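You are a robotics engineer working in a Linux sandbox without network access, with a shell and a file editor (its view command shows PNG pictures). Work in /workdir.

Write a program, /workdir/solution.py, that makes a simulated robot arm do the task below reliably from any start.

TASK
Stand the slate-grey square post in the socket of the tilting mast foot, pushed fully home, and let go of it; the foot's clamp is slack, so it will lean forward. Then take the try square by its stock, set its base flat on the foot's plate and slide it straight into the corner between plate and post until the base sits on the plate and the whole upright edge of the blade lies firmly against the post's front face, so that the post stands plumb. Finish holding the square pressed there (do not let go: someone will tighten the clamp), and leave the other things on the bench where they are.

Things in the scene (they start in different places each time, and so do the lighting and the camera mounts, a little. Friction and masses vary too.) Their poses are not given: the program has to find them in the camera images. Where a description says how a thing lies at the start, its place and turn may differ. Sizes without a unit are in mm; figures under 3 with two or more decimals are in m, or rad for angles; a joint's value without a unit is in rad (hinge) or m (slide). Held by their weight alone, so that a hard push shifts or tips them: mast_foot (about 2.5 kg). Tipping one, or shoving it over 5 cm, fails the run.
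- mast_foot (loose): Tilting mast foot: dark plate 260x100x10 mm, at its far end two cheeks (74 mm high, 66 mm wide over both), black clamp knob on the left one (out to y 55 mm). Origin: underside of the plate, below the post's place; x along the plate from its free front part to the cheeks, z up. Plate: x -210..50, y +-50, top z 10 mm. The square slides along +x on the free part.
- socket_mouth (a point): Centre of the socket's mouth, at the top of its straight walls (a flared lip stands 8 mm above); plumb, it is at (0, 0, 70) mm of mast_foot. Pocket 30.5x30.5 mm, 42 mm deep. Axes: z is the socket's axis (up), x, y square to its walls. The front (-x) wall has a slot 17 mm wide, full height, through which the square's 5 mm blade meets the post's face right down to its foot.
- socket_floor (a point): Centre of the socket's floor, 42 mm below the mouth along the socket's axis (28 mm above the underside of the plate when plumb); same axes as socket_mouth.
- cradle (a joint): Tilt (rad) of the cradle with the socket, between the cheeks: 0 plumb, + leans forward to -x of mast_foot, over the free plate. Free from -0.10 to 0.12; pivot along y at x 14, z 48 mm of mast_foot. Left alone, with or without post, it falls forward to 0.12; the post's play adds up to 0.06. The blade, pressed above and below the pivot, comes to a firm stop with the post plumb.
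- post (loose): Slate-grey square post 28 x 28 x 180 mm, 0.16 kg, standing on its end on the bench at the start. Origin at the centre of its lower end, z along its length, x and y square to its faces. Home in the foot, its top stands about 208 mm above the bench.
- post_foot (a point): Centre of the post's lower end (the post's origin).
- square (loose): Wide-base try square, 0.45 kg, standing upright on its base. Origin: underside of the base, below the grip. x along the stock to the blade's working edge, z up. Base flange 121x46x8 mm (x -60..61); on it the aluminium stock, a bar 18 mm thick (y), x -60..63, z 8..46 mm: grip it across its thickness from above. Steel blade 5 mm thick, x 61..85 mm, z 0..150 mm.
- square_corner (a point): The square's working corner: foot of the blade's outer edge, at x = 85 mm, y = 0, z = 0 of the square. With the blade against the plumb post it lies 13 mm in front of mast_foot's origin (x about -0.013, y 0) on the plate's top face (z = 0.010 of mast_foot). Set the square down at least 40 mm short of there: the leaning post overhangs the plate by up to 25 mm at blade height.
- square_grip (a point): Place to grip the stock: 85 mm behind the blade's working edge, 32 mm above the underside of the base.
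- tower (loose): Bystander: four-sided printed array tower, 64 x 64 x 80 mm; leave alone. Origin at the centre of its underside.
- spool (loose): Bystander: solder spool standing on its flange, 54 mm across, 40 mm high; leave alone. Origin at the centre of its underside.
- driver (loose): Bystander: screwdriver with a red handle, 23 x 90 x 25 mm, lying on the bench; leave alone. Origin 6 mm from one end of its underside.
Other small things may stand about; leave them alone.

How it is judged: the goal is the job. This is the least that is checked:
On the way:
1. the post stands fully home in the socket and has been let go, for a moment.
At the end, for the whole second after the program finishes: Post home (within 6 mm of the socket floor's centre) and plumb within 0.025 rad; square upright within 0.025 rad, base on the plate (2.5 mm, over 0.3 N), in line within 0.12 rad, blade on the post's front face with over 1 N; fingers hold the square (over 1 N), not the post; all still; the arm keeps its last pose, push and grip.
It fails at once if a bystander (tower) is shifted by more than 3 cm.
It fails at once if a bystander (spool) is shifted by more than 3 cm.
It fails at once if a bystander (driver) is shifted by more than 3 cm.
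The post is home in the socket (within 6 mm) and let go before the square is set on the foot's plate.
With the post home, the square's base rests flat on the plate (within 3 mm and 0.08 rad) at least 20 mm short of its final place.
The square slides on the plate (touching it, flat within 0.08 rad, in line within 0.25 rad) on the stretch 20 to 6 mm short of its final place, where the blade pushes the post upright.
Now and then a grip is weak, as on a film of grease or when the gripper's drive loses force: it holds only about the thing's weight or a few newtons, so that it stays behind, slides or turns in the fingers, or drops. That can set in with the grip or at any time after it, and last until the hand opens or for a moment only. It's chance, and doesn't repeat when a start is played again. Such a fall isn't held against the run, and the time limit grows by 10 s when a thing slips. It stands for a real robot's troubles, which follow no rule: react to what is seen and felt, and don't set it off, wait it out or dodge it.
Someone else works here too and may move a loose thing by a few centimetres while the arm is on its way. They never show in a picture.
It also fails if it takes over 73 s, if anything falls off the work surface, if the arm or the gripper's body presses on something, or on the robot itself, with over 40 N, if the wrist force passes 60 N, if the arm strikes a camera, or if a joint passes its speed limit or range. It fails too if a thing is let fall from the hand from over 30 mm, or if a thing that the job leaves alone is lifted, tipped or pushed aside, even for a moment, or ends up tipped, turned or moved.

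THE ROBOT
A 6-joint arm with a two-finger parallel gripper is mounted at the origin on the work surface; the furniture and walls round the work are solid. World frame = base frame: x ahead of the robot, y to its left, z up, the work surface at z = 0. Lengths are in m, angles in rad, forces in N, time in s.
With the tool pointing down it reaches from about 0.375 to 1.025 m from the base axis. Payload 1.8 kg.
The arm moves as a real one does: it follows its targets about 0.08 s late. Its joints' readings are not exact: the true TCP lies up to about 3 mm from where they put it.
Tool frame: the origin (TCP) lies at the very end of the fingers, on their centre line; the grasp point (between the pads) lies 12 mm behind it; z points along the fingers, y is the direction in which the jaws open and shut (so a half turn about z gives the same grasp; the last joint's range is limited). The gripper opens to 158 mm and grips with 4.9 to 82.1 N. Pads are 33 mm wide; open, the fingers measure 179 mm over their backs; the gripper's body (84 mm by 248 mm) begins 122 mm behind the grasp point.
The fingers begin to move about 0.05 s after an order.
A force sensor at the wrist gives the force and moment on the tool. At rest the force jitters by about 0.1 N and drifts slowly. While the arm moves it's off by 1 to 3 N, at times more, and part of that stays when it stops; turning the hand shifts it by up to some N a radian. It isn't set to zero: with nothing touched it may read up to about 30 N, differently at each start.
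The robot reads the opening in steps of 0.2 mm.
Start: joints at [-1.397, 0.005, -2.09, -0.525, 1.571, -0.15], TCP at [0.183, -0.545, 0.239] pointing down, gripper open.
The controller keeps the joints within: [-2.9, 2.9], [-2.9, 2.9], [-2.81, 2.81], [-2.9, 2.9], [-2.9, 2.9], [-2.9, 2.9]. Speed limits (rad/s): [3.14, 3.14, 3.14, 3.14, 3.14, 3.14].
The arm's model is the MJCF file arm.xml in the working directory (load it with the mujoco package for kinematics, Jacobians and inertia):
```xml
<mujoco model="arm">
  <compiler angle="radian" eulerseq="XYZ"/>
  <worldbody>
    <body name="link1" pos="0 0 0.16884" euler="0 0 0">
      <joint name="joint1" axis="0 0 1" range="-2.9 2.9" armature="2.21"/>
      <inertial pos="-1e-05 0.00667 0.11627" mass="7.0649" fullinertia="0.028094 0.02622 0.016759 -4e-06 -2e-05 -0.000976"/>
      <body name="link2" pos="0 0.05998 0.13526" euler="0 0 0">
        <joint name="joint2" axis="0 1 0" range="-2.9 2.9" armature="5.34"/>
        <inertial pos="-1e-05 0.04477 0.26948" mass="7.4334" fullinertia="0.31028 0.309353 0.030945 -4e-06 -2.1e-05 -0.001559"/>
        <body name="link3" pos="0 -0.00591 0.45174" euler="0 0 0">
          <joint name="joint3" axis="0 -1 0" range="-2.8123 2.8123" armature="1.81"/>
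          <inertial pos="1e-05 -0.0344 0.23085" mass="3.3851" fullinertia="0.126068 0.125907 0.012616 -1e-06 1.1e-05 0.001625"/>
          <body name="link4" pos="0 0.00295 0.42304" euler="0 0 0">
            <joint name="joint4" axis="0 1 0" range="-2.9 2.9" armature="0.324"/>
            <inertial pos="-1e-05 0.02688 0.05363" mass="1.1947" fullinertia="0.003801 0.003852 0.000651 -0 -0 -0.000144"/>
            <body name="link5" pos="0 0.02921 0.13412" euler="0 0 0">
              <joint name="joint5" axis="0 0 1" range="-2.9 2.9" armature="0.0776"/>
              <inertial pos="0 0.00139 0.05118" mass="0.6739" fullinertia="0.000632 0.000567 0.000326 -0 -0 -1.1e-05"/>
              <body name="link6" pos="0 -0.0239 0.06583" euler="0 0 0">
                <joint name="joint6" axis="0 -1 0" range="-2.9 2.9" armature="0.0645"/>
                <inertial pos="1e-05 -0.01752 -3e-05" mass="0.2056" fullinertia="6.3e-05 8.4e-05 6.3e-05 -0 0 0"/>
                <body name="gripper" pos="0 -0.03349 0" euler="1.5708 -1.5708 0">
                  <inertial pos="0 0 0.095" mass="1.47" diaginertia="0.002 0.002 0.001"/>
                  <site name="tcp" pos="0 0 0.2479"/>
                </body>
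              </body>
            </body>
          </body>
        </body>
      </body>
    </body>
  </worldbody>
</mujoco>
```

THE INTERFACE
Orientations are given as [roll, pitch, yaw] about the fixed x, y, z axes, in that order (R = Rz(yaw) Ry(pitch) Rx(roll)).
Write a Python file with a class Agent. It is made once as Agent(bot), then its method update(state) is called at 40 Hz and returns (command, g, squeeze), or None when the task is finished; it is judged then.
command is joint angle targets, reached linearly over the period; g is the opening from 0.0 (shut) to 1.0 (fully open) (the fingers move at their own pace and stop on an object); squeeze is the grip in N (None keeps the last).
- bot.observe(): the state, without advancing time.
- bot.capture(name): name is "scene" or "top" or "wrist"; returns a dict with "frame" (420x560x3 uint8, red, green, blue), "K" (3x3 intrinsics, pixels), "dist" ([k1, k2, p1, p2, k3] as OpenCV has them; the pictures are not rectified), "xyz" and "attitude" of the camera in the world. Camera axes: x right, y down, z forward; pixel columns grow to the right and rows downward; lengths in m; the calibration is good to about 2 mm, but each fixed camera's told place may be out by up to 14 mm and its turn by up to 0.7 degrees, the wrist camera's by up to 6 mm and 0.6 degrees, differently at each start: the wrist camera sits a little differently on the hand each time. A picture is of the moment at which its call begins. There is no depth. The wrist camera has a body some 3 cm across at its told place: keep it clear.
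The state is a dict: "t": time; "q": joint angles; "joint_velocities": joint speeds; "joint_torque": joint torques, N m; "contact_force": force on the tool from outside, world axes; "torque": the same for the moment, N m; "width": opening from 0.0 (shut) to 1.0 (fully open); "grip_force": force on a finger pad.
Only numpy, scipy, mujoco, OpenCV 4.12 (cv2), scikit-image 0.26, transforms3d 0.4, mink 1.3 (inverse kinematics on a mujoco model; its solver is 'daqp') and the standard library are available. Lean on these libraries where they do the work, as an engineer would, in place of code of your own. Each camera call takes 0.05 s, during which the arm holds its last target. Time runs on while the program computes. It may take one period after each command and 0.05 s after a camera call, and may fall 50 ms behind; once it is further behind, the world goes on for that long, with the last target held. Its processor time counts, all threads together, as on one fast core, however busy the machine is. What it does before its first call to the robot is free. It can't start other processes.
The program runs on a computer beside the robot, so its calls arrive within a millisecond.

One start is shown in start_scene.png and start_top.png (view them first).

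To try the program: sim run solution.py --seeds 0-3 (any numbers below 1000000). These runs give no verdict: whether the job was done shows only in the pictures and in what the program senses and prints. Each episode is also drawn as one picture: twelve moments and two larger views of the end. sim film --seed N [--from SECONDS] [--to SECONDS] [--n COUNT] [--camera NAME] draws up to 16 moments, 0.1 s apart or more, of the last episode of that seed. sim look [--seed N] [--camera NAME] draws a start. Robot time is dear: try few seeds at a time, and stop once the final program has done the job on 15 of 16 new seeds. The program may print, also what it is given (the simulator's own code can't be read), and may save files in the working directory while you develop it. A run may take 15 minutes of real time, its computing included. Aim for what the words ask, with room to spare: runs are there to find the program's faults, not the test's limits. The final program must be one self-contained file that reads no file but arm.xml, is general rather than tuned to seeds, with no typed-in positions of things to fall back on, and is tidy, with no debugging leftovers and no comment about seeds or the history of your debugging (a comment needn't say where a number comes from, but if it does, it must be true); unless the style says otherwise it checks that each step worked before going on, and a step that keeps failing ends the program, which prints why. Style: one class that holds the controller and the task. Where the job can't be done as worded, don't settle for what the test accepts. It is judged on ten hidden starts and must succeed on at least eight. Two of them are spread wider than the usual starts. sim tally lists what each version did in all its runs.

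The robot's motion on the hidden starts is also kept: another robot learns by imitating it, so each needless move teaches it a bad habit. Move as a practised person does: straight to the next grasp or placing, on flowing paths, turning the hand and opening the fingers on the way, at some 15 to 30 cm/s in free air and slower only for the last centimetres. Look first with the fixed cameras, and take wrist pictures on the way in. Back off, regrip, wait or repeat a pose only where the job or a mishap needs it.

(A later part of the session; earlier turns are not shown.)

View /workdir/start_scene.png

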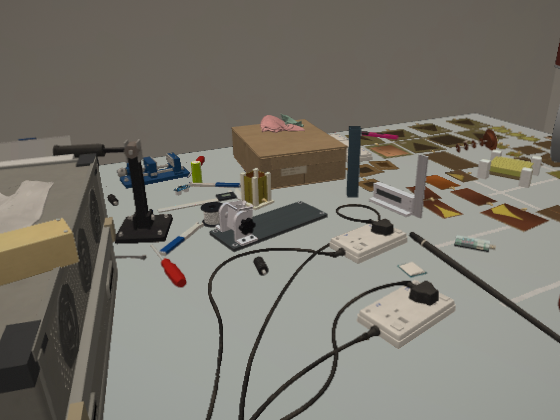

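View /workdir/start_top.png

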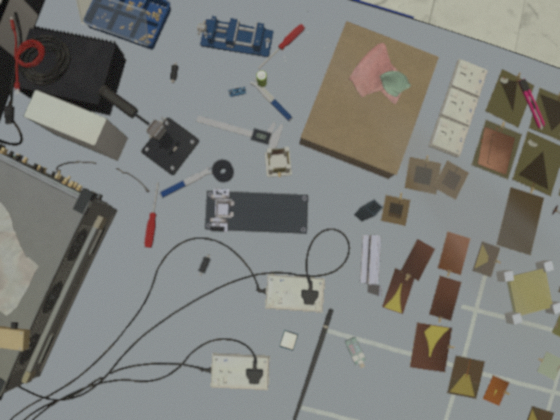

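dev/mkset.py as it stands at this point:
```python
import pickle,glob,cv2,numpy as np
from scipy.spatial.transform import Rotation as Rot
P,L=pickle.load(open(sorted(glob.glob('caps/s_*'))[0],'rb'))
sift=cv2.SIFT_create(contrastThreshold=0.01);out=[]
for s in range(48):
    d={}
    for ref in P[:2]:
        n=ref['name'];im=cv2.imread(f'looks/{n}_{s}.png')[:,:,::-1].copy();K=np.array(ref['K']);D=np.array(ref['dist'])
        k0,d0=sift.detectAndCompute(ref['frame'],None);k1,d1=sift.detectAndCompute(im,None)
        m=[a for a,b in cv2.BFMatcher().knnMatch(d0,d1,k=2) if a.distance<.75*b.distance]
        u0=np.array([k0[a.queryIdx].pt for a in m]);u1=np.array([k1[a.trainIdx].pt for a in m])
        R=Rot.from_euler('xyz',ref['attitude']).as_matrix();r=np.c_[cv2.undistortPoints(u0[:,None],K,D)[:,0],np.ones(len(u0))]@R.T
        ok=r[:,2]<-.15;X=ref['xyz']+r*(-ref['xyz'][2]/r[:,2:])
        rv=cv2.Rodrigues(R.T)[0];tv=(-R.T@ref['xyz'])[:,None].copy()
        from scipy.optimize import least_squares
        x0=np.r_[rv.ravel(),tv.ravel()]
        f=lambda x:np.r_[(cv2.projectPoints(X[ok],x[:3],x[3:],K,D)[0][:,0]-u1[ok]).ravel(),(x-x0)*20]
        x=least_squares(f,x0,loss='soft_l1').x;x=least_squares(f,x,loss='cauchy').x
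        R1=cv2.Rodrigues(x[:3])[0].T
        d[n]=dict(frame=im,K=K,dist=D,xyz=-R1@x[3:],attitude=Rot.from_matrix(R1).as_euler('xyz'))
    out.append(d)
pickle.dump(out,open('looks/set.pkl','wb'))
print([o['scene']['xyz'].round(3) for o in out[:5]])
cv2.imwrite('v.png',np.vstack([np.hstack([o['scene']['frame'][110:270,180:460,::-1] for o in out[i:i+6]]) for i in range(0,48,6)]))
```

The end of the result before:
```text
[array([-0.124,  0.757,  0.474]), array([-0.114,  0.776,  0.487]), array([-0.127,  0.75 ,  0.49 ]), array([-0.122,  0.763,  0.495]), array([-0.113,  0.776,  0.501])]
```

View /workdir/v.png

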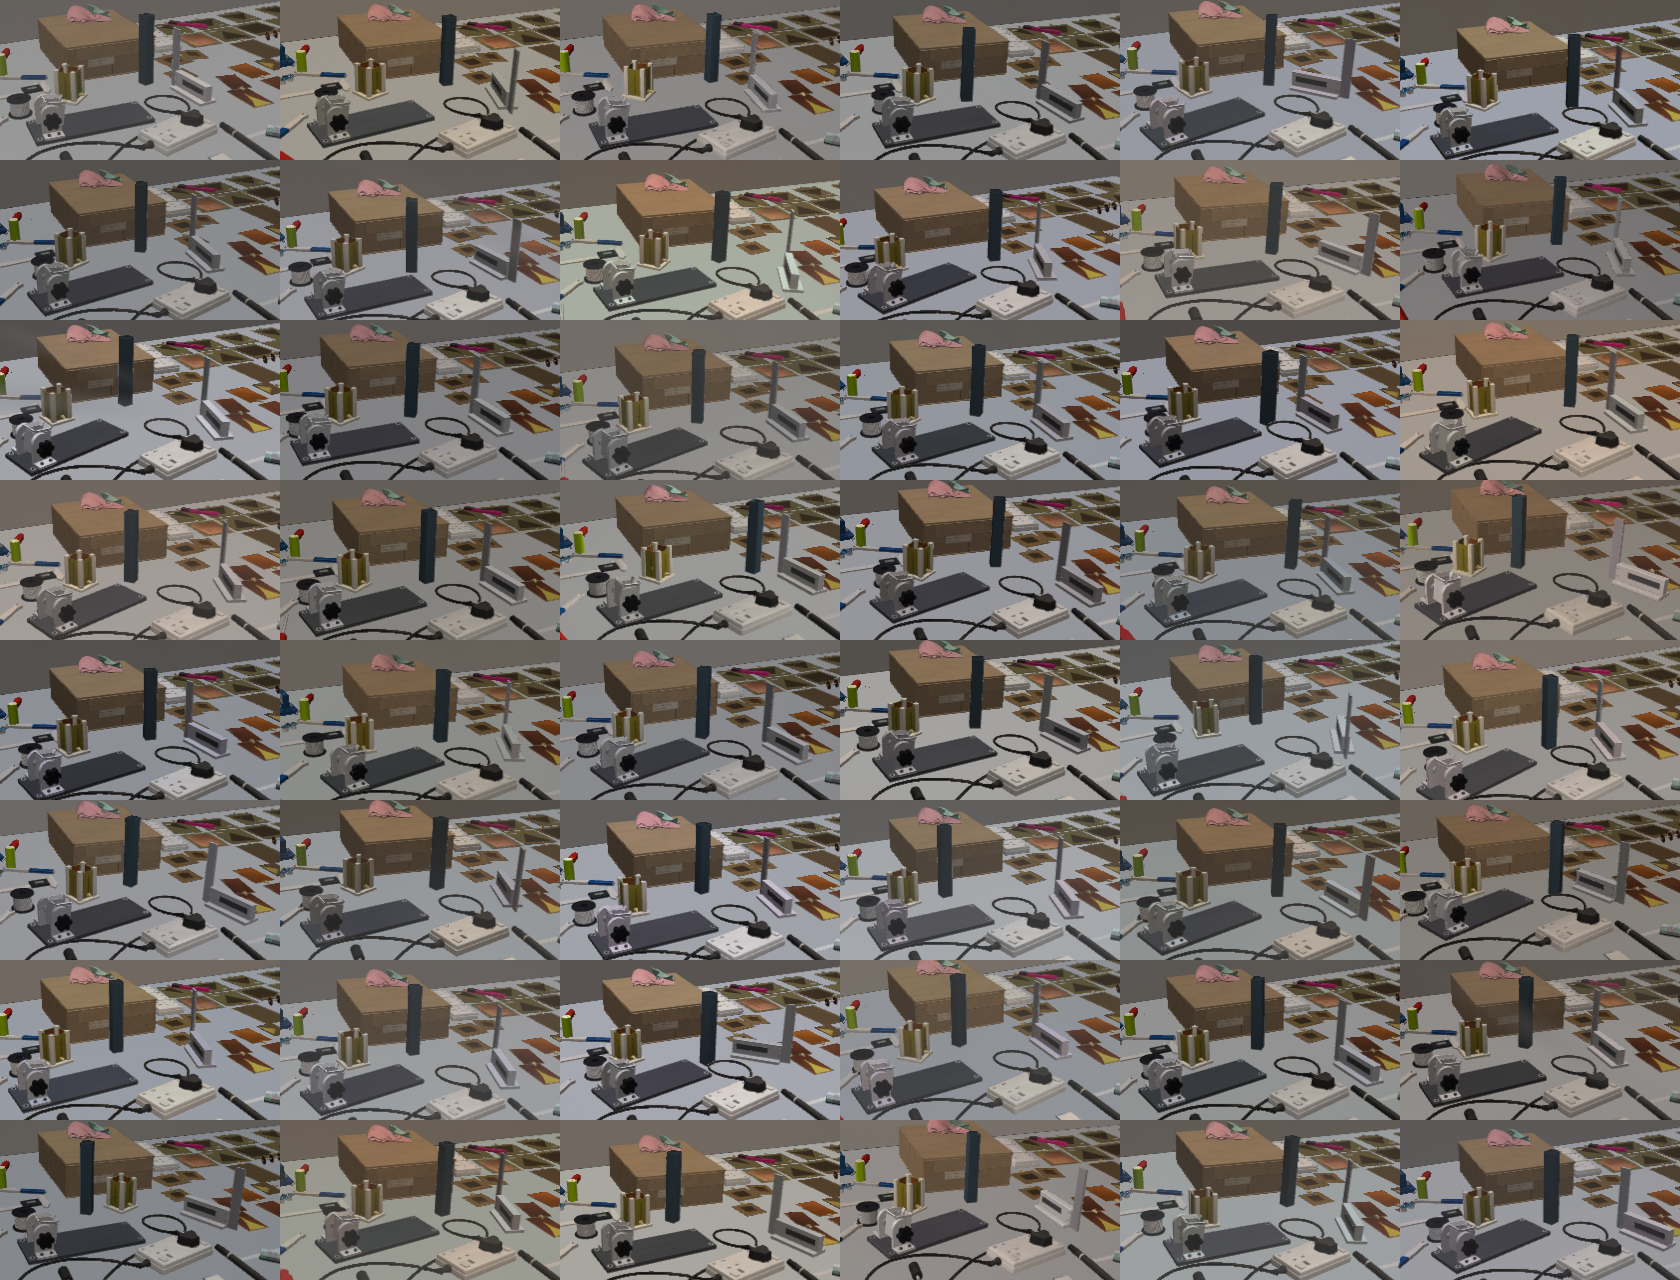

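```bash
cd /workdir; cat > dev/vis.py <<'E'
import itertools, time
from types import SimpleNamespace
import cv2, numpy as np
from scipy import ndimage
from scipy.spatial.transform import Rotation
cv2.setNumThreads(1)

def pose(xyz=(0, 0, 0), rotvec=(0, 0, 0)):
    T = np.eye(4)
    T[:3, :3] = Rotation.from_rotvec(rotvec).as_matrix()
    T[:3, 3] = xyz
    return T

def boxes_mm(*rows):
    return np.array(rows, float).reshape(-1, 3, 2) / 1000

def make_model(outlined, plain=(), bright=False, rims=True):
    boxes = boxes_mm(*outlined)
    def sample(step):
        rows = []
        for box in boxes:
            for along in range(3):
                a, b = (along + 1) % 3, (along + 2) % 3
                length = box[along, 1] - box[along, 0]
                n = max(1, round(length / step))
                for i, j, k in itertools.product((0, 1), (0, 1), range(n)):
                    row = np.zeros((4, 3))
                    row[0, [along, a, b]] = box[along, 0] + length * (k + 0.5) / n, box[a, i], box[b, j]
                    row[1, along], row[2, a], row[3, b] = 1, 2 * i - 1, 2 * j - 1
                    rows.append(row)
        return np.array(rows)
    return SimpleNamespace(coarse=sample(0.022), fine=sample(0.005), boxes=boxes_mm(*outlined, *plain), bright=bright, rims=rims)

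def hidden(points, eye, boxes):
    ray = eye - points
    ray = np.where(np.abs(ray) < 1e-9, 1e-9, ray)
    out = np.zeros(ray.shape[:-1], bool)
    for box in boxes:
        near, far = 0.0, 1.0
        for k in range(3):
            a = (box[k, 0] + 3e-4 - points[..., k]) / ray[..., k]
            b = (box[k, 1] - 3e-4 - points[..., k]) / ray[..., k]
            near, far = np.maximum(near, np.minimum(a, b)), np.minimum(far, np.maximum(a, b))
        out |= near < far
    return out

def make_view(shot):
    K = np.array(shot["K"], float)
    image = cv2.undistort(shot["frame"], K, np.array(shot["dist"], float)).astype(np.float32)
    T = pose(shot["xyz"], Rotation.from_euler("xyz", shot["attitude"]).as_rotvec())
    return SimpleNamespace(K=K, T=T, log=np.log(image + 20), fields={})

def edge_field(view, blur):
    if blur not in view.fields:
        gx = cv2.Sobel(view.log, cv2.CV_32F, 1, 0, scale=1 / 8)
        gy = cv2.Sobel(view.log, cv2.CV_32F, 0, 1, scale=1 / 8)
        mean = np.full((1, 3), 1 / 3, np.float32)
        xx, yy, xy = (cv2.transform(p, mean) for p in (gx * gx, gy * gy, gx * gy))
        field = np.dstack([xx - yy, 2 * xy]) / (xx + yy + SAT ** 2)[..., None]
        field = cv2.GaussianBlur(field, (0, 0), blur)
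        field[[0, -1]] = field[:, [0, -1]] = 0
        view.fields[blur] = field
    return view.fields[blur]
SAT=0.03

def match(view, model, poses, shifts, blur):
    """score (poses, shifts)"""
    field = edge_field(view, blur)
    h, w = field.shape[:2]
    point, along, n1, n2 = model.coarse.transpose(1, 0, 2)
    rel = np.linalg.inv(view.T) @ poses
    eye = np.linalg.inv(rel)[:, None, :3, 3]
    f1, f2 = (((eye - point) * n).sum(-1) > 0 for n in (n1, n2))
    seen = ((f1 | f2) if model.bright else (f1 != f2)) & ~hidden(point, eye, model.boxes)
    i, j = np.nonzero(seen)
    KR = view.K @ rel[:, :3, :3]
    p = np.einsum("nab,nb->na", KR[i], point[j]) + (rel[:, :3, 3] @ view.K.T)[i]
    d = np.einsum("nab,nb->na", KR[i], along[j])
    d = d[:, :2] - p[:, :2] / p[:, 2:] * d[:, 2:]
    d = d[:, 0] + 1j * d[:, 1]
    weight = np.abs(d)
    want = -d * d / (weight + 1e-9) / np.bincount(i, weight)[i]
    s = (shifts @ view.T[:3, :3] @ view.K.T).astype(np.float32)
    p = p.astype(np.float32)
    z = p[:, 2:] + s[:, 2]
    got = cv2.remap(field, (p[:, :1] + s[:, 0]) / z, (p[:, 1:2] + s[:, 1]) / z, cv2.INTER_NEAREST)
    got = got[..., 0] * want.real.astype(np.float32)[:, None] + got[..., 1] * want.imag.astype(np.float32)[:, None]
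    return (np.arange(len(poses))[:, None] == i).astype(np.float32) @ got

MODELS = dict(
 foot=make_model([(-210, 50, -50, 50, 0, 10),(-6,34,25,33,10,74),(-6,34,-33,-25,10,74)], [(-24, 34, -25, 25, 20, 78), (-6, 34, -55, 55, 10, 16),(-4,32,33,55,30,66)], rims=False),
 post=make_model([(-14, 14, -14, 14, 0, 180)]),
 square=make_model([(-60, 61, -23, 23, 0, 8), (-60, 63, -9, 9, 8, 46), (61, 85, -2.5, 2.5, 0, 150)], bright=True))

def grid(half, step):
    k = np.arange(-round(half / step), round(half / step) + 1) * step
    return np.array([(x, y, 0) for x in k for y in k])
def turned(T, angles):
    out = np.tile(T, (len(angles), 1, 1))
    out[:, :3, :3] = Rotation.from_rotvec(np.outer(angles, (0, 0, 1))).as_matrix() @ T[:3, :3]
    return out
def best(view, model, poses, shifts, blur):
    S = match(view, model, poses, shifts, blur)
    i, j = np.unravel_index(S.argmax(), S.shape)
    return S[i, j], pose(shifts[j]) @ poses[i]
def draw(im,view,model,T,col,f=1):
    point, along, n1, n2 = model.fine.transpose(1, 0, 2)
    rel=np.linalg.inv(view.T)@T;eye=np.linalg.inv(rel)[:3,3]
    f1, f2 = (((eye - point) * n).sum(-1) > 0 for n in (n1, n2))
    p=point[(f1|f2)&~hidden(point,eye,model.boxes)]@rel[:3,:3].T+rel[:3,3];p=p@view.K.T
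    for u,v in (p[:,:2]/p[:,2:]+.5)*f:
        if 0<=u<im.shape[1] and 0<=v<im.shape[0]: im[int(v),int(u)]=col
def show(view): return (np.exp(view.log)-20).clip(0,255).astype(np.uint8)[:,:,::-1].copy()
E
cat > dev/t1.py <<'E'
import os;os.environ['OPENBLAS_NUM_THREADS']='1'
import sys,pickle;sys.path.insert(0,'dev')
from vis import *
import vis
from multiprocessing import Pool
S=pickle.load(open('looks/set.pkl','rb'))
def find(views,name,first):
    m=MODELS[name];span,n=dict(foot=(2*np.pi,48),post=(np.pi/2,4),square=(2*np.pi,36))[name]
    step=dict(foot=.01,post=.007,square=.007)[name]
    ang=np.arange(n)*span/n;c=[];v=views[first]
    sh=grid(.05,step)
    for x in np.arange(-1,1.01,.1):
        for y in np.arange(-1,1.01,.1):
            if not .35<np.hypot(x,y)<1.0: continue
            ok=True
            for w in views:
                p=w.K@(np.linalg.inv(w.T)@[x,y,0,1])[:3]
                ok&=p[2]>0 and 0<p[0]/p[2]<560 and 0<p[1]/p[2]<420
            if ok: c.append(best(v,m,turned(pose((x,y,0)),ang),sh,1.3))
    c.sort(key=lambda a:-a[0]);out=[]
    for s,T in c[:10]:
        s,T=best(v,m,turned(T,np.arange(-3,4)*span/n/4),grid(step*1.5,step/3),.7)
        o=views[1-first]
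        s2,T2=best(o,m,turned(T,np.r_[np.arange(-1,2)*span/n/2,np.pi+np.arange(-1,2)*span/n/2]),grid(.05,step*.7),1.3)
        s2,T2=best(o,m,turned(T2,np.arange(-3,4)*span/n/4),grid(step*1.5,step/3),.7)
        out.append((s+s2,s,s2,T,T2))
    out.sort(key=lambda a:-a[0]);b=out[0]
    sec=next((o[0] for o in out if np.linalg.norm(o[3][:3,3]-b[3][:3,3])>.1),0)
    return b,sec,len(c)
def one(k):
    views=[make_view(S[k][n]) for n in('top','scene')];ims=[show(v) for v in views];txt=f'{k:2d} '
    for name,col in zip(MODELS,[(0,0,255),(0,255,0),(255,0,255)]):
        t=time.process_time();b,sec,n=find(views,name,0)
        for i in (0,1): draw(ims[i],views[i],MODELS[name],b[3+i],col)
        T=b[3];txt+=f'| {b[1]:.2f} {b[2]:.2f} m{b[0]-sec:.2f} ({T[0,3]:.2f},{T[1,3]:.2f},{np.degrees(np.arctan2(T[1,0],T[0,0])):4.0f},{np.degrees(np.arctan2(b[4][1,0],b[4][0,0])):4.0f}) {time.process_time()-t:.2f}s'
    return txt+f' {n}',ims
R=Pool(4).map(one,range(48))
for t,_ in R: print(t)
cv2.imwrite('v.png',np.vstack([np.hstack([o[1][1][110:270,180:460] for o in R[i:i+6]]) for i in range(0,48,6)]))
E
python dev/t1.py
```

```text
 0 | 0.64 0.63 m0.15 (0.62,0.29,  69,  68) 0.38s| 0.95 0.85 m0.66 (0.67,-0.03,  -6,  -6) 0.04s| 0.62 0.54 m0.32 (0.54,-0.06, -13, -15) 0.54s 87
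 1 | 0.70 0.67 m0.23 (0.64,0.33,  79,  77) 0.35s| 0.95 0.87 m0.63 (0.68,-0.04,  68,  62) 0.04s| 0.39 0.59 m0.04 (0.53,-0.07, 147, 145) 0.52s 85
 2 | 0.66 0.60 m0.20 (0.61,0.30,  71,  71) 0.36s| 0.95 0.86 m0.59 (0.69,-0.06,  73,  62) 0.04s| 0.53 0.36 m0.07 (0.59,0.63, -22, -22) 0.53s 86
 3 | 0.66 0.59 m0.19 (0.62,0.30,  73,  73) 0.35s| 0.94 0.91 m0.65 (0.67,0.08,  62,  51) 0.04s| 0.53 0.62 m0.21 (0.49,-0.06,  -8, -10) 0.51s 84
 4 | 0.70 0.61 m0.24 (0.62,0.33,  86,  86) 0.34s| 0.93 0.83 m0.65 (0.68,-0.01,  45,  45) 0.04s| 0.46 0.75 m0.31 (0.57,-0.07,-163,-158) 0.53s 86
 5 | 0.74 0.63 m0.25 (0.63,0.32,  75,  77) 0.34s| 0.93 0.87 m0.71 (0.61,0.00,  51,-135) 0.04s| 0.42 0.62 m0.07 (0.48,-0.05, -27, -30) 0.52s 84
 6 | 0.72 0.64 m0.19 (0.63,0.32,  79,  79) 0.35s| 0.93 0.85 m0.65 (0.70,0.01,  34,  51) 0.04s| 0.39 0.56 m0.03 (0.54,-0.06, -25, -25) 0.50s 84
 7 | 0.72 0.64 m0.28 (0.62,0.31,  75,  77) 0.33s| 0.95 0.85 m0.73 (0.65,0.06,  51,-135) 0.04s| 0.45 0.66 m0.24 (0.53,-0.09, 168, 168) 0.51s 85
 8 | 0.73 0.64 m0.22 (0.63,0.30,  79,  77) 0.34s| 0.94 0.82 m0.61 (0.65,-0.01,   6,  23) 0.04s| 0.54 0.64 m0.21 (0.46,-0.06, -43, -45) 0.51s 85
 9 | 0.75 0.61 m0.20 (0.63,0.29,  88,  88) 0.41s| 0.95 0.83 m0.68 (0.63,-0.03,  56,-129) 0.07s| 0.55 0.42 m0.22 (0.58,0.63, -22, -25) 0.51s 86
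10 | 0.71 0.61 m0.22 (0.64,0.29,  73,  73) 0.33s| 0.95 0.87 m0.66 (0.66,0.00,  28,-141) 0.04s| 0.60 0.63 m0.40 (0.50,-0.08,-175,-175) 0.51s 86
11 | 0.69 0.64 m0.24 (0.63,0.28,  77,  77) 0.34s| 0.95 0.86 m0.59 (0.69,-0.04,  51,  51) 0.04s| 0.52 0.43 m0.08 (0.54,0.65, -25, -25) 0.51s 86
12 | 0.74 0.64 m0.26 (0.63,0.33,  90,  90) 0.34s| 0.92 0.85 m0.67 (0.71,0.00,  -6,-158) 0.04s| 0.55 0.70 m0.28 (0.47,-0.06, -27, -30) 0.51s 86
13 | 0.72 0.62 m0.28 (0.64,0.32,  73,  71) 0.34s| 0.93 0.88 m0.82 (0.65,0.04,  34,-129) 0.04s| 0.48 0.62 m0.18 (0.49,-0.06, -15, -18) 0.52s 87
14 | 0.72 0.61 m0.18 (0.62,0.33,  88,  90) 0.33s| 0.93 0.87 m0.64 (0.68,0.05,  34,  39) 0.05s| 0.49 0.62 m0.18 (0.50,-0.07, -17, -20) 0.53s 84
15 | 0.70 0.65 m0.28 (0.61,0.29,  82,  84) 0.35s| 0.93 0.87 m0.61 (0.68,0.02,  28,-141) 0.04s| 0.53 0.40 m0.10 (0.55,0.64, -25, -22) 0.53s 87
16 | 0.76 0.64 m0.21 (0.64,0.30,  84,  84) 0.35s| 0.92 0.83 m0.56 (0.61,0.04,   6,  11) 0.04s| 0.39 0.63 m0.08 (0.53,-0.04,  -8, -10) 0.53s 86
17 | 0.73 0.62 m0.30 (0.61,0.34,  94,  94) 0.35s| 0.93 0.85 m0.60 (0.65,-0.04,  34,-141) 0.04s| 0.51 0.63 m0.24 (0.49,-0.06, -17, -20) 0.54s 85
18 | 0.70 0.60 m0.19 (0.62,0.31,  92,  92) 0.33s| 0.95 0.87 m0.63 (0.68,0.06,  22,-146) 0.04s| 0.51 0.63 m0.16 (0.48,-0.08, -32, -37) 0.50s 84
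19 | 0.71 0.60 m0.16 (0.63,0.32,  81,  81) 0.35s| 0.95 0.86 m0.61 (0.65,0.03,  79,  68) 0.04s| 0.52 0.66 m0.30 (0.49,-0.06, -10, -13) 0.50s 83
20 | 0.73 0.55 m0.28 (0.61,0.31,  82,  82) 0.34s| 0.91 0.76 m0.51 (0.59,-0.06,   6,  28) 0.04s| 0.51 0.65 m0.46 (0.46,-0.09,  -8, -12) 0.53s 86
21 | 0.72 0.64 m0.19 (0.63,0.31,  88,  88) 0.34s| 0.94 0.85 m0.67 (0.67,-0.01,  56,  45) 0.04s| 0.49 0.42 m0.11 (0.54,0.65, -25, -25) 0.53s 85
22 | 0.73 0.63 m0.22 (0.62,0.32,  86,  86) 0.37s| 0.95 0.81 m0.72 (0.65,-0.05,  28,  39) 0.05s| 0.41 0.60 m0.06 (0.51,-0.06, -22, -25) 0.55s 86
23 | 0.77 0.63 m0.40 (0.62,0.33,  92,  94) 0.42s| 0.95 0.87 m0.66 (0.70,0.07,  28,-146) 0.05s| 0.57 0.46 m0.18 (0.44,-0.07,   5,   5) 0.55s 85
24 | 0.71 0.64 m0.27 (0.63,0.33,  81,  83) 0.34s| 0.96 0.86 m0.58 (0.67,-0.00,  62,-124) 0.04s| 0.50 0.60 m0.15 (0.53,-0.06,  -8, -10) 0.52s 85
25 | 0.71 0.62 m0.28 (0.61,0.30,  86,  88) 0.33s| 0.95 0.86 m0.60 (0.66,0.01,  73,-118) 0.04s| 0.50 0.40 m0.06 (0.57,0.66, -25, 155) 0.51s 84
26 | 0.69 0.59 m0.24 (0.62,0.29,  86,  86) 0.34s| 0.94 0.88 m0.64 (0.65,0.02,  22,  34) 0.04s| 0.47 0.74 m0.22 (0.44,-0.06, -10, -13) 0.53s 87
27 | 0.68 0.65 m0.23 (0.62,0.30,  79,  79) 0.35s| 0.95 0.90 m0.72 (0.68,0.03,  56,  45) 0.04s| 0.45 0.66 m0.21 (0.48,-0.07,  -2,  -7) 0.53s 87
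28 | 0.73 0.64 m0.23 (0.62,0.34,  79,  79) 0.34s| 0.90 0.83 m0.57 (0.71,0.00,  62,  62) 0.04s| 0.47 0.61 m0.13 (0.48,-0.07, 130, 132) 0.52s 86
29 | 0.68 0.61 m0.23 (0.61,0.33,  92,  92) 0.33s| 0.96 0.91 m0.69 (0.62,0.03,  73,  62) 0.04s| 0.46 0.57 m0.07 (0.51,-0.06, -27, -32) 0.55s 84
30 | 0.71 0.60 m0.24 (0.61,0.31,  82,  84) 0.35s| 0.96 0.85 m0.67 (0.70,0.02,  11,-152) 0.04s| 0.42 0.70 m0.23 (0.43,-0.06,   2,  -2) 0.53s 87
31 | 0.71 0.58 m0.19 (0.62,0.34,  81,  82) 0.34s| 0.95 0.82 m0.69 (0.66,0.00,  -6,  22) 0.04s| 0.51 0.36 m0.06 (0.58,0.63, -22, -27) 0.51s 85
32 | 0.73 0.61 m0.25 (0.61,0.31,  77,  77) 0.33s| 0.95 0.83 m0.70 (0.69,-0.01,  -6, 157) 0.04s| 0.56 0.66 m0.31 (0.51,-0.08, -22, -25) 0.52s 84
33 | 0.72 0.58 m0.21 (0.62,0.32,  75,  77) 0.35s| 0.94 0.86 m0.63 (0.71,0.10,  79,-113) 0.04s| 0.50 0.38 m0.11 (0.54,0.65, -25, -25) 0.54s 86
34 | 0.73 0.61 m0.25 (0.64,0.33,  90,  88) 0.38s| 0.94 0.81 m0.64 (0.66,-0.00,  51,  45) 0.04s| 0.52 0.67 m0.34 (0.52,-0.08, 165, 168) 0.51s 83
35 | 0.71 0.66 m0.21 (0.64,0.29,  92,  92) 0.35s| 0.92 0.84 m0.59 (0.61,-0.01,  22,  39) 0.04s| 0.47 0.59 m0.15 (0.53,-0.08, 178, 178) 0.54s 87
36 | 0.73 0.61 m0.23 (0.63,0.32,  77,  79) 0.38s| 0.95 0.90 m0.67 (0.70,0.05,  73,-118) 0.04s| 0.55 0.37 m0.10 (0.58,0.63, -22, -20) 0.51s 85
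37 | 0.76 0.62 m0.25 (0.63,0.32,  86,  86) 0.34s| 0.95 0.85 m0.65 (0.71,0.03,  68,-118) 0.04s| 0.46 0.59 m0.17 (0.48,-0.05, -32, -32) 0.50s 84
38 | 0.71 0.61 m0.27 (0.62,0.29,  84,  84) 0.34s| 0.85 0.84 m0.65 (0.61,0.04,   0,  22) 0.04s| 0.54 0.41 m0.12 (0.59,0.63, -22, -22) 0.53s 87
39 | 0.72 0.65 m0.32 (0.62,0.35,  79,  79) 0.35s| 0.94 0.87 m0.68 (0.71,0.06,   6,-158) 0.04s| 0.46 0.58 m0.13 (0.53,-0.08, 162, -18) 0.53s 86
40 | 0.75 0.63 m0.24 (0.63,0.32,  82,  82) 0.34s| 0.94 0.85 m0.70 (0.69,0.02,  28,  51) 0.04s| 0.45 0.70 m0.20 (0.43,-0.04, -15, -18) 0.52s 85
41 | 0.68 0.61 m0.18 (0.63,0.32,  77,  79) 0.38s| 0.94 0.82 m0.61 (0.70,0.04,  22,-146) 0.04s| 0.57 0.55 m0.21 (0.53,-0.07, -20, -22) 0.52s 86
42 | 0.73 0.59 m0.21 (0.62,0.31,  73,  73) 0.35s| 0.93 0.93 m0.71 (0.71,0.13,  39,  45) 0.04s| 0.54 0.42 m0.13 (0.59,0.63, -22, -22) 0.53s 87
43 | 0.72 0.63 m0.26 (0.64,0.30,  84,  84) 0.34s| 0.95 0.82 m0.67 (0.64,0.00,  -6, -28) 0.04s| 0.52 0.60 m0.25 (0.51,-0.08, -30, -32) 0.51s 84
44 | 0.72 0.67 m0.24 (0.63,0.29,  77,  79) 0.33s| 0.96 0.83 m0.70 (0.72,0.07,  11,  34) 0.04s| 0.41 0.71 m0.18 (0.44,-0.06,   0,  -2) 0.51s 85
45 | 0.73 0.63 m0.29 (0.62,0.31,  90,  90) 0.34s| 0.94 0.87 m0.69 (0.71,0.04,  68,  56) 0.04s| 0.54 0.53 m0.20 (0.52,-0.07, 165, 165) 0.52s 85
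46 | 0.68 0.64 m0.24 (0.61,0.29,  75,  75) 0.34s| 0.96 0.81 m0.53 (0.67,-0.05,  -6, -28) 0.04s| 0.47 0.68 m0.18 (0.47,-0.06, -35, -38) 0.51s 84
47 | 0.74 0.60 m0.19 (0.64,0.31,  90,  90) 0.33s| 0.95 0.88 m0.71 (0.64,0.05,   6,  23) 0.04s| 0.44 0.72 m0.19 (0.43,-0.05,   2,   0) 0.50s 83
```

```bash
cd /workdir; python - <<'E'
s=open('dev/vis.py').read()
s=s.replace("bright=False, rims=True):","bright=False, rims=True, spots=()):").replace("bright=bright, rims=rims)","bright=bright, rims=rims, spots=np.array(spots)/1000)")
s=s.replace("""    return SimpleNamespace(K=K, T=T, log=np.log(image + 20), fields={})""","""    log = np.log(image + 20)
    few = log[::6, ::6].reshape(-1, 3)
    bench = np.median(few[few.mean(1) > np.percentile(few.mean(1), 60)], axis=0)
    r, g, b = cv2.split(log - bench)
    light = np.clip(1.5 + (r + g + b) / 3 / 0.25, 0, 1)
    grey = np.clip(1.5 - (np.abs(r - g) + np.abs(g - b)) / 0.2, 0, 1)
    return SimpleNamespace(K=K, T=T, log=log, fields={}, tones={True: light * grey, False: (1 - light) * np.clip(1.5 - (r - b) / 0.15, 0, 1)})""")
s=s.replace("""    return (np.arange(len(poses))[:, None] == i).astype(np.float32) @ got""","""    edges = (np.arange(len(poses))[:, None] == i).astype(np.float32) @ got
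    p = (model.spots @ KR.transpose(0, 2, 1) + (rel[:, :3, 3] @ view.K.T)[:, None]).reshape(-1, 3).astype(np.float32)
    z = p[:, 2:] + s[:, 2]
    tone = cv2.remap(view.tones[model.bright], (p[:, :1] + s[:, 0]) / z, (p[:, 1:2] + s[:, 1]) / z, cv2.INTER_NEAREST)
    return edges * (0.4 + 0.6 * tone.reshape(len(poses), -1, len(s)).mean(1))""")
s=s.replace("rims=False),","rims=False,spots=[(x,y,10) for x in (-190,-140,-90,-45) for y in (-35,35)]),").replace("0, 180)]),","0, 180)],spots=[(0,0,z) for z in range(10,180,30)]),").replace("bright=True))","bright=True,spots=[(x,y,z) for x in (-45,0,45) for y,z in ((0,46),(18,8),(-18,8))]))")
open('dev/vis.py','w').write(s)
E
python dev/t1.py | cut -d'|' -f1,4 > a.txt; sed -i 's/find(views,name,0)/find(views,name,1)/; s/views\[i\],MODELS\[name\],b\[3+i\]/views[i],MODELS[name],b[4-i]/' dev/t1.py; python dev/t1.py > b.txt; paste a.txt b.txt; rm a.txt b.txt
```

```text
 0 | 0.62 0.46 m0.46 (0.54,-0.06, -13, -13) 0.58s 87	 0 | 0.62 0.64 m0.26 (0.61,0.28,  68,  69) 0.37s| 0.83 0.95 m0.78 (0.65,-0.03,  68,  84) 0.05s| 0.46 0.61 m0.43 (0.52,-0.05, -13, -13) 0.56s 87
 1 | 0.39 0.54 m0.31 (0.53,-0.07, 147, 142) 0.55s 85	 1 | 0.69 0.72 m0.35 (0.62,0.32,  79,  79) 0.37s| 0.86 0.95 m0.68 (0.66,-0.04,  62,  68) 0.05s| 0.56 0.41 m0.31 (0.50,-0.08, 142, 142) 0.56s 85
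 2 | 0.39 0.43 m0.15 (0.52,-0.06, -25, -27) 0.56s 86	 2 | 0.61 0.64 m0.28 (0.59,0.29,  73,  71) 0.37s| 0.87 0.94 m0.70 (0.66,-0.06,  68,  79) 0.05s| 0.42 0.40 m0.17 (0.50,-0.06, -27, -25) 0.63s 86
 3 | 0.53 0.50 m0.37 (0.49,-0.06,  -8, -10) 0.55s 84	 3 | 0.60 0.65 m0.22 (0.61,0.30,  73,  73) 0.37s| 0.91 0.94 m0.72 (0.65,0.08,  51,  56) 0.05s| 0.48 0.54 m0.37 (0.47,-0.05, -10,  -8) 0.56s 84
 4 | 0.46 0.60 m0.44 (0.57,-0.07,-163,-158) 0.55s 86	 4 | 0.63 0.74 m0.36 (0.60,0.32,  86,  84) 0.38s| 0.83 0.95 m0.67 (0.66,-0.01,  45,-135) 0.05s| 0.59 0.46 m0.50 (0.55,-0.07,-158,-160) 0.57s 86
 5 | 0.42 0.54 m0.30 (0.48,-0.05, -27, -27) 0.55s 84	 5 | 0.62 0.74 m0.32 (0.61,0.32,  75,  77) 0.35s| 0.84 0.93 m0.72 (0.58,0.01,  45,  45) 0.06s| 0.54 0.42 m0.43 (0.46,-0.05, -30, -25) 0.56s 84
 6 | 0.39 0.49 m0.23 (0.54,-0.06, -25, -25) 0.56s 84	 6 | 0.64 0.72 m0.30 (0.62,0.31,  79,  79) 0.35s| 0.85 0.93 m0.62 (0.68,0.00,  51,  34) 0.05s| 0.47 0.40 m0.26 (0.52,-0.06, -25, -22) 0.55s 84
 7 | 0.45 0.52 m0.33 (0.53,-0.09, 168, 168) 0.56s 85	 7 | 0.59 0.71 m0.31 (0.60,0.30,  77,  75) 0.39s| 0.83 0.95 m0.71 (0.63,0.06,  45,  51) 0.06s| 0.51 0.45 m0.32 (0.50,-0.08, 168, 165) 0.64s 85
 8 | 0.54 0.60 m0.50 (0.46,-0.06, -43, -45) 0.55s 85	 8 | 0.61 0.71 m0.26 (0.61,0.29,  79,  79) 0.44s| 0.81 0.95 m0.61 (0.62,-0.00,  28,-174) 0.07s| 0.59 0.54 m0.50 (0.44,-0.06, -45, -43) 0.66s 85
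 9 | 0.40 0.56 m0.28 (0.50,-0.07, -40, -40) 0.57s 86	 9 | 0.62 0.74 m0.32 (0.61,0.29,  88,  88) 0.39s| 0.82 0.96 m0.69 (0.60,-0.02,  51,-124) 0.05s| 0.56 0.38 m0.36 (0.48,-0.07, -40, -38) 0.57s 86
10 | 0.55 0.54 m0.45 (0.50,-0.08,-175,-175) 0.55s 86	10 | 0.60 0.72 m0.34 (0.62,0.28,  71,  73) 0.46s| 0.85 0.94 m0.78 (0.63,0.00,  39,  39) 0.06s| 0.54 0.53 m0.52 (0.48,-0.07,-175,-175) 0.59s 86
11 | 0.38 0.41 m0.13 (0.50,-0.06, -38, -38) 0.56s 86	11 | 0.63 0.68 m0.35 (0.62,0.27,  75,  77) 0.37s| 0.87 0.94 m0.59 (0.66,-0.03,  51,  51) 0.05s| 0.41 0.37 m0.20 (0.48,-0.07, -40, -40) 0.60s 86
12 | 0.55 0.59 m0.44 (0.47,-0.06, -27, -30) 0.56s 86	12 | 0.63 0.75 m0.34 (0.61,0.32,  90,  90) 0.36s| 0.87 0.91 m0.62 (0.70,-0.00,  22,  -0) 0.05s| 0.59 0.54 m0.50 (0.45,-0.06, -30, -27) 0.54s 86
13 | 0.48 0.52 m0.36 (0.49,-0.06, -15, -15) 0.57s 87	13 | 0.63 0.69 m0.34 (0.62,0.31,  73,  73) 0.36s| 0.88 0.93 m0.75 (0.63,0.04,  51,  34) 0.05s| 0.51 0.49 m0.37 (0.47,-0.06, -15, -12) 0.55s 87
14 | 0.48 0.53 m0.42 (0.50,-0.07, -17, -20) 0.52s 84	14 | 0.61 0.70 m0.22 (0.60,0.32,  90,  88) 0.35s| 0.88 0.94 m0.75 (0.66,0.05,  39,  39) 0.05s| 0.56 0.48 m0.48 (0.48,-0.08, -20, -17) 0.53s 84
15 | 0.39 0.51 m0.20 (0.50,-0.05, -15, -20) 0.58s 87	15 | 0.60 0.72 m0.35 (0.59,0.29,  84,  84) 0.37s| 0.86 0.94 m0.58 (0.65,0.03,  39,  28) 0.05s| 0.52 0.39 m0.28 (0.47,-0.05, -20, -15) 0.56s 87
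16 | 0.40 0.50 m0.24 (0.53,-0.06,  -8, -10) 0.56s 86	16 | 0.62 0.75 m0.27 (0.62,0.29,  84,  84) 0.37s| 0.84 0.90 m0.58 (0.59,0.03,  73,  96) 0.06s| 0.51 0.39 m0.26 (0.51,-0.06, -10,  -5) 0.63s 86
17 | 0.51 0.54 m0.44 (0.49,-0.06, -17, -20) 0.54s 85	17 | 0.62 0.71 m0.36 (0.60,0.33,  94,  94) 0.37s| 0.84 0.93 m0.58 (0.63,-0.04,  45,  34) 0.05s| 0.53 0.51 m0.42 (0.47,-0.06, -20, -17) 0.56s 85
18 | 0.51 0.58 m0.43 (0.48,-0.08, -32, -37) 0.55s 84	18 | 0.59 0.70 m0.23 (0.61,0.30,  90,  92) 0.36s| 0.86 0.96 m0.70 (0.66,0.05,  34,  22) 0.05s| 0.58 0.51 m0.52 (0.46,-0.08, -38, -33) 0.55s 84
19 | 0.52 0.55 m0.42 (0.49,-0.06, -10, -13) 0.54s 83	19 | 0.61 0.72 m0.22 (0.61,0.31,  81,  81) 0.35s| 0.89 0.94 m0.75 (0.62,0.03,  68,  79) 0.05s| 0.52 0.50 m0.38 (0.47,-0.06, -13, -10) 0.54s 83
20 | 0.51 0.53 m0.42 (0.46,-0.09,  -8, -12) 0.54s 86	20 | 0.54 0.69 m0.28 (0.59,0.29,  82,  82) 0.36s| 0.76 0.92 m0.51 (0.57,-0.06,  28,-174) 0.05s| 0.54 0.49 m0.44 (0.44,-0.08, -10,  -8) 0.55s 86
21 | 0.40 0.58 m0.33 (0.44,-0.05, -13, -13) 0.55s 85	21 | 0.64 0.74 m0.29 (0.61,0.30,  88,  88) 0.44s| 0.85 0.95 m0.75 (0.65,-0.01,  51,  56) 0.08s| 0.58 0.40 m0.46 (0.42,-0.06, -13, -13) 0.62s 85
22 | 0.41 0.52 m0.29 (0.51,-0.06, -22, -25) 0.56s 86	22 | 0.63 0.71 m0.29 (0.60,0.32,  86,  86) 0.37s| 0.79 0.94 m0.69 (0.63,-0.05,  39,  28) 0.05s| 0.49 0.41 m0.27 (0.49,-0.06, -25, -22) 0.58s 86
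23 | 0.57 0.45 m0.38 (0.44,-0.07,   5,   2) 0.53s 85	23 | 0.60 0.75 m0.37 (0.60,0.32,  94,  92) 0.38s| 0.84 0.95 m0.71 (0.68,0.07,  34,  28) 0.06s| 0.45 0.58 m0.38 (0.42,-0.07,   5,   5) 0.59s 85
24 | 0.50 0.48 m0.30 (0.53,-0.06,  -8, -10) 0.55s 85	24 | 0.66 0.71 m0.34 (0.60,0.32,  82,  82) 0.36s| 0.88 0.96 m0.72 (0.65,-0.00,  56,  62) 0.05s| 0.49 0.50 m0.35 (0.51,-0.06, -10,  -8) 0.56s 85
25 | 0.35 0.45 m0.18 (0.51,-0.08, -38, -40) 0.54s 84	25 | 0.62 0.73 m0.34 (0.59,0.29,  86,  86) 0.36s| 0.84 0.94 m0.79 (0.63,0.01,  62,  73) 0.05s| 0.46 0.35 m0.15 (0.49,-0.08, -40, -38) 0.54s 84
26 | 0.47 0.62 m0.41 (0.45,-0.06, -10, -13) 0.55s 87	26 | 0.57 0.73 m0.40 (0.60,0.28,  86,  86) 0.37s| 0.89 0.94 m0.77 (0.62,0.02,  34,  22) 0.05s| 0.62 0.49 m0.53 (0.43,-0.06, -10, -10) 0.56s 87
27 | 0.45 0.52 m0.34 (0.48,-0.07,  -2,  -7) 0.55s 87	27 | 0.64 0.70 m0.29 (0.60,0.29,  79,  79) 0.49s| 0.89 0.96 m0.70 (0.66,0.03,  45,-124) 0.05s| 0.54 0.43 m0.42 (0.46,-0.08,  -5,  -5) 0.57s 87
28 | 0.47 0.56 m0.37 (0.48,-0.07, 130, 132) 0.59s 86	28 | 0.64 0.76 m0.37 (0.61,0.33,  79,  79) 0.36s| 0.84 0.85 m0.71 (0.70,-0.00,  28,-124) 0.05s| 0.58 0.48 m0.43 (0.47,-0.07, 132, 130) 0.56s 86
29 | 0.45 0.51 m0.35 (0.51,-0.06, -27, -32) 0.53s 84	29 | 0.60 0.68 m0.37 (0.59,0.32,  94,  94) 0.36s| 0.91 0.88 m0.72 (0.60,0.03,  68,  79) 0.05s| 0.52 0.46 m0.47 (0.49,-0.06, -30, -27) 0.58s 84
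30 | 0.42 0.56 m0.33 (0.43,-0.06,   2,  -2) 0.63s 87	30 | 0.58 0.70 m0.26 (0.59,0.30,  84,  83) 0.57s| 0.86 0.94 m0.62 (0.68,0.02,  68, -84) 0.09s| 0.58 0.43 m0.38 (0.42,-0.06,  -2,   2) 0.80s 87
31 | 0.39 0.53 m0.29 (0.52,-0.09, 145, 145) 0.55s 85	31 | 0.58 0.69 m0.22 (0.59,0.33,  82,  81) 0.51s| 0.81 0.95 m0.75 (0.63,0.00,  22,  -0) 0.08s| 0.52 0.40 m0.29 (0.49,-0.10, 145, 145) 0.76s 85
32 | 0.56 0.57 m0.46 (0.51,-0.08, -22, -25) 0.53s 84	32 | 0.61 0.70 m0.27 (0.59,0.30,  77,  77) 0.50s| 0.84 0.95 m0.68 (0.67,-0.01,  68,  84) 0.08s| 0.58 0.54 m0.45 (0.49,-0.08, -27, -22) 0.75s 84
33 | 0.44 0.56 m0.37 (0.46,-0.06, -32, -35) 0.55s 86	33 | 0.58 0.69 m0.26 (0.59,0.31,  77,  77) 0.55s| 0.86 0.94 m0.65 (0.69,0.10,  68,  79) 0.09s| 0.57 0.46 m0.39 (0.45,-0.07, -35, -33) 0.58s 86
34 | 0.52 0.53 m0.43 (0.52,-0.08, 165, 168) 0.53s 83	34 | 0.63 0.73 m0.37 (0.62,0.32,  90,  90) 0.36s| 0.82 0.93 m0.66 (0.64,-0.00,  45,  51) 0.05s| 0.52 0.53 m0.42 (0.50,-0.07, 168, 165) 0.56s 83
35 | 0.47 0.50 m0.33 (0.53,-0.08, 178,-178) 0.55s 87	35 | 0.66 0.70 m0.34 (0.62,0.28,  92,  92) 0.37s| 0.84 0.93 m0.73 (0.58,-0.00,  39,  23) 0.05s| 0.49 0.47 m0.42 (0.51,-0.08, 180, 178) 0.56s 87
36 | 0.36 0.44 m0.17 (0.53,-0.08, -32, -35) 0.54s 85	36 | 0.61 0.73 m0.27 (0.61,0.31,  77,  77) 0.36s| 0.91 0.95 m0.74 (0.68,0.04,  62,  73) 0.05s| 0.46 0.36 m0.18 (0.52,-0.08, -35, -32) 0.55s 85
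37 | 0.46 0.56 m0.39 (0.48,-0.05, -32, -32) 0.53s 84	37 | 0.62 0.76 m0.32 (0.61,0.31,  86,  86) 0.35s| 0.83 0.95 m0.59 (0.69,0.03,  62,  73) 0.05s| 0.57 0.46 m0.40 (0.46,-0.06, -32, -30) 0.53s 84
38 | 0.38 0.52 m0.21 (0.55,-0.07,-152,-155) 0.57s 87	38 | 0.62 0.72 m0.34 (0.60,0.28,  84,  84) 0.38s| 0.84 0.72 m0.44 (0.59,0.03,  17, -11) 0.05s| 0.51 0.38 m0.24 (0.53,-0.07,-152,-155) 0.63s 87
39 | 0.46 0.50 m0.33 (0.53,-0.08, 162, -18) 0.55s 86	39 | 0.64 0.70 m0.31 (0.60,0.34,  79,  81) 0.36s| 0.88 0.95 m0.72 (0.68,0.06,  28,   6) 0.05s| 0.50 0.49 m0.36 (0.51,-0.08, -20, -17) 0.64s 86
40 | 0.45 0.59 m0.34 (0.43,-0.04, -15, -17) 0.62s 85	40 | 0.63 0.74 m0.34 (0.61,0.31,  82,  82) 0.36s| 0.86 0.93 m0.73 (0.67,0.01,  56,  34) 0.05s| 0.57 0.45 m0.37 (0.41,-0.05, -17, -15) 0.56s 85
41 | 0.57 0.47 m0.42 (0.53,-0.07, -20, -20) 0.64s 86	41 | 0.62 0.67 m0.27 (0.60,0.31,  79,  77) 0.38s| 0.76 0.88 m0.46 (0.68,0.04,  62,  34) 0.05s| 0.48 0.56 m0.40 (0.51,-0.07, -20, -17) 0.56s 86
42 | 0.44 0.50 m0.24 (0.50,-0.08,-175,-172) 0.55s 87	42 | 0.62 0.72 m0.32 (0.60,0.31,  73,  73) 0.37s| 0.93 0.93 m0.66 (0.70,0.12,  45,  39) 0.05s| 0.49 0.44 m0.22 (0.48,-0.08,-173,-175) 0.57s 87
43 | 0.52 0.52 m0.42 (0.51,-0.08, -30, -32) 0.53s 84	43 | 0.67 0.75 m0.38 (0.62,0.29,  82,  84) 0.39s| 0.82 0.95 m0.75 (0.63,0.00,  73,  84) 0.09s| 0.52 0.52 m0.52 (0.49,-0.08, -32, -30) 0.61s 84
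44 | 0.41 0.57 m0.36 (0.44,-0.06,   0,  -2) 0.56s 85	44 | 0.66 0.71 m0.30 (0.61,0.28,  77,  77) 0.40s| 0.86 0.94 m0.73 (0.70,0.07,  68,  96) 0.05s| 0.57 0.42 m0.43 (0.42,-0.07,   0,   0) 0.56s 85
45 | 0.54 0.48 m0.37 (0.52,-0.07, 165, 165) 0.54s 85	45 | 0.63 0.72 m0.39 (0.60,0.30,  90,  88) 0.50s| 0.86 0.93 m0.67 (0.68,0.04,  56,  68) 0.07s| 0.47 0.54 m0.36 (0.50,-0.07, 165, 165) 0.77s 85
46 | 0.47 0.63 m0.45 (0.47,-0.06, -35, -38) 0.54s 84	46 | 0.64 0.70 m0.28 (0.60,0.28,  75,  75) 0.50s| 0.81 0.94 m0.64 (0.64,-0.05,  22, 180) 0.08s| 0.65 0.49 m0.59 (0.45,-0.06, -38, -35) 0.74s 84
47 | 0.44 0.58 m0.37 (0.43,-0.05,   2,   0) 0.55s 83	47 | 0.62 0.72 m0.24 (0.62,0.30,  90,  90) 0.50s| 0.88 0.89 m0.75 (0.62,0.05,  22,   6) 0.07s| 0.59 0.46 m0.38 (0.41,-0.05,   0,   0) 0.71s 83
```

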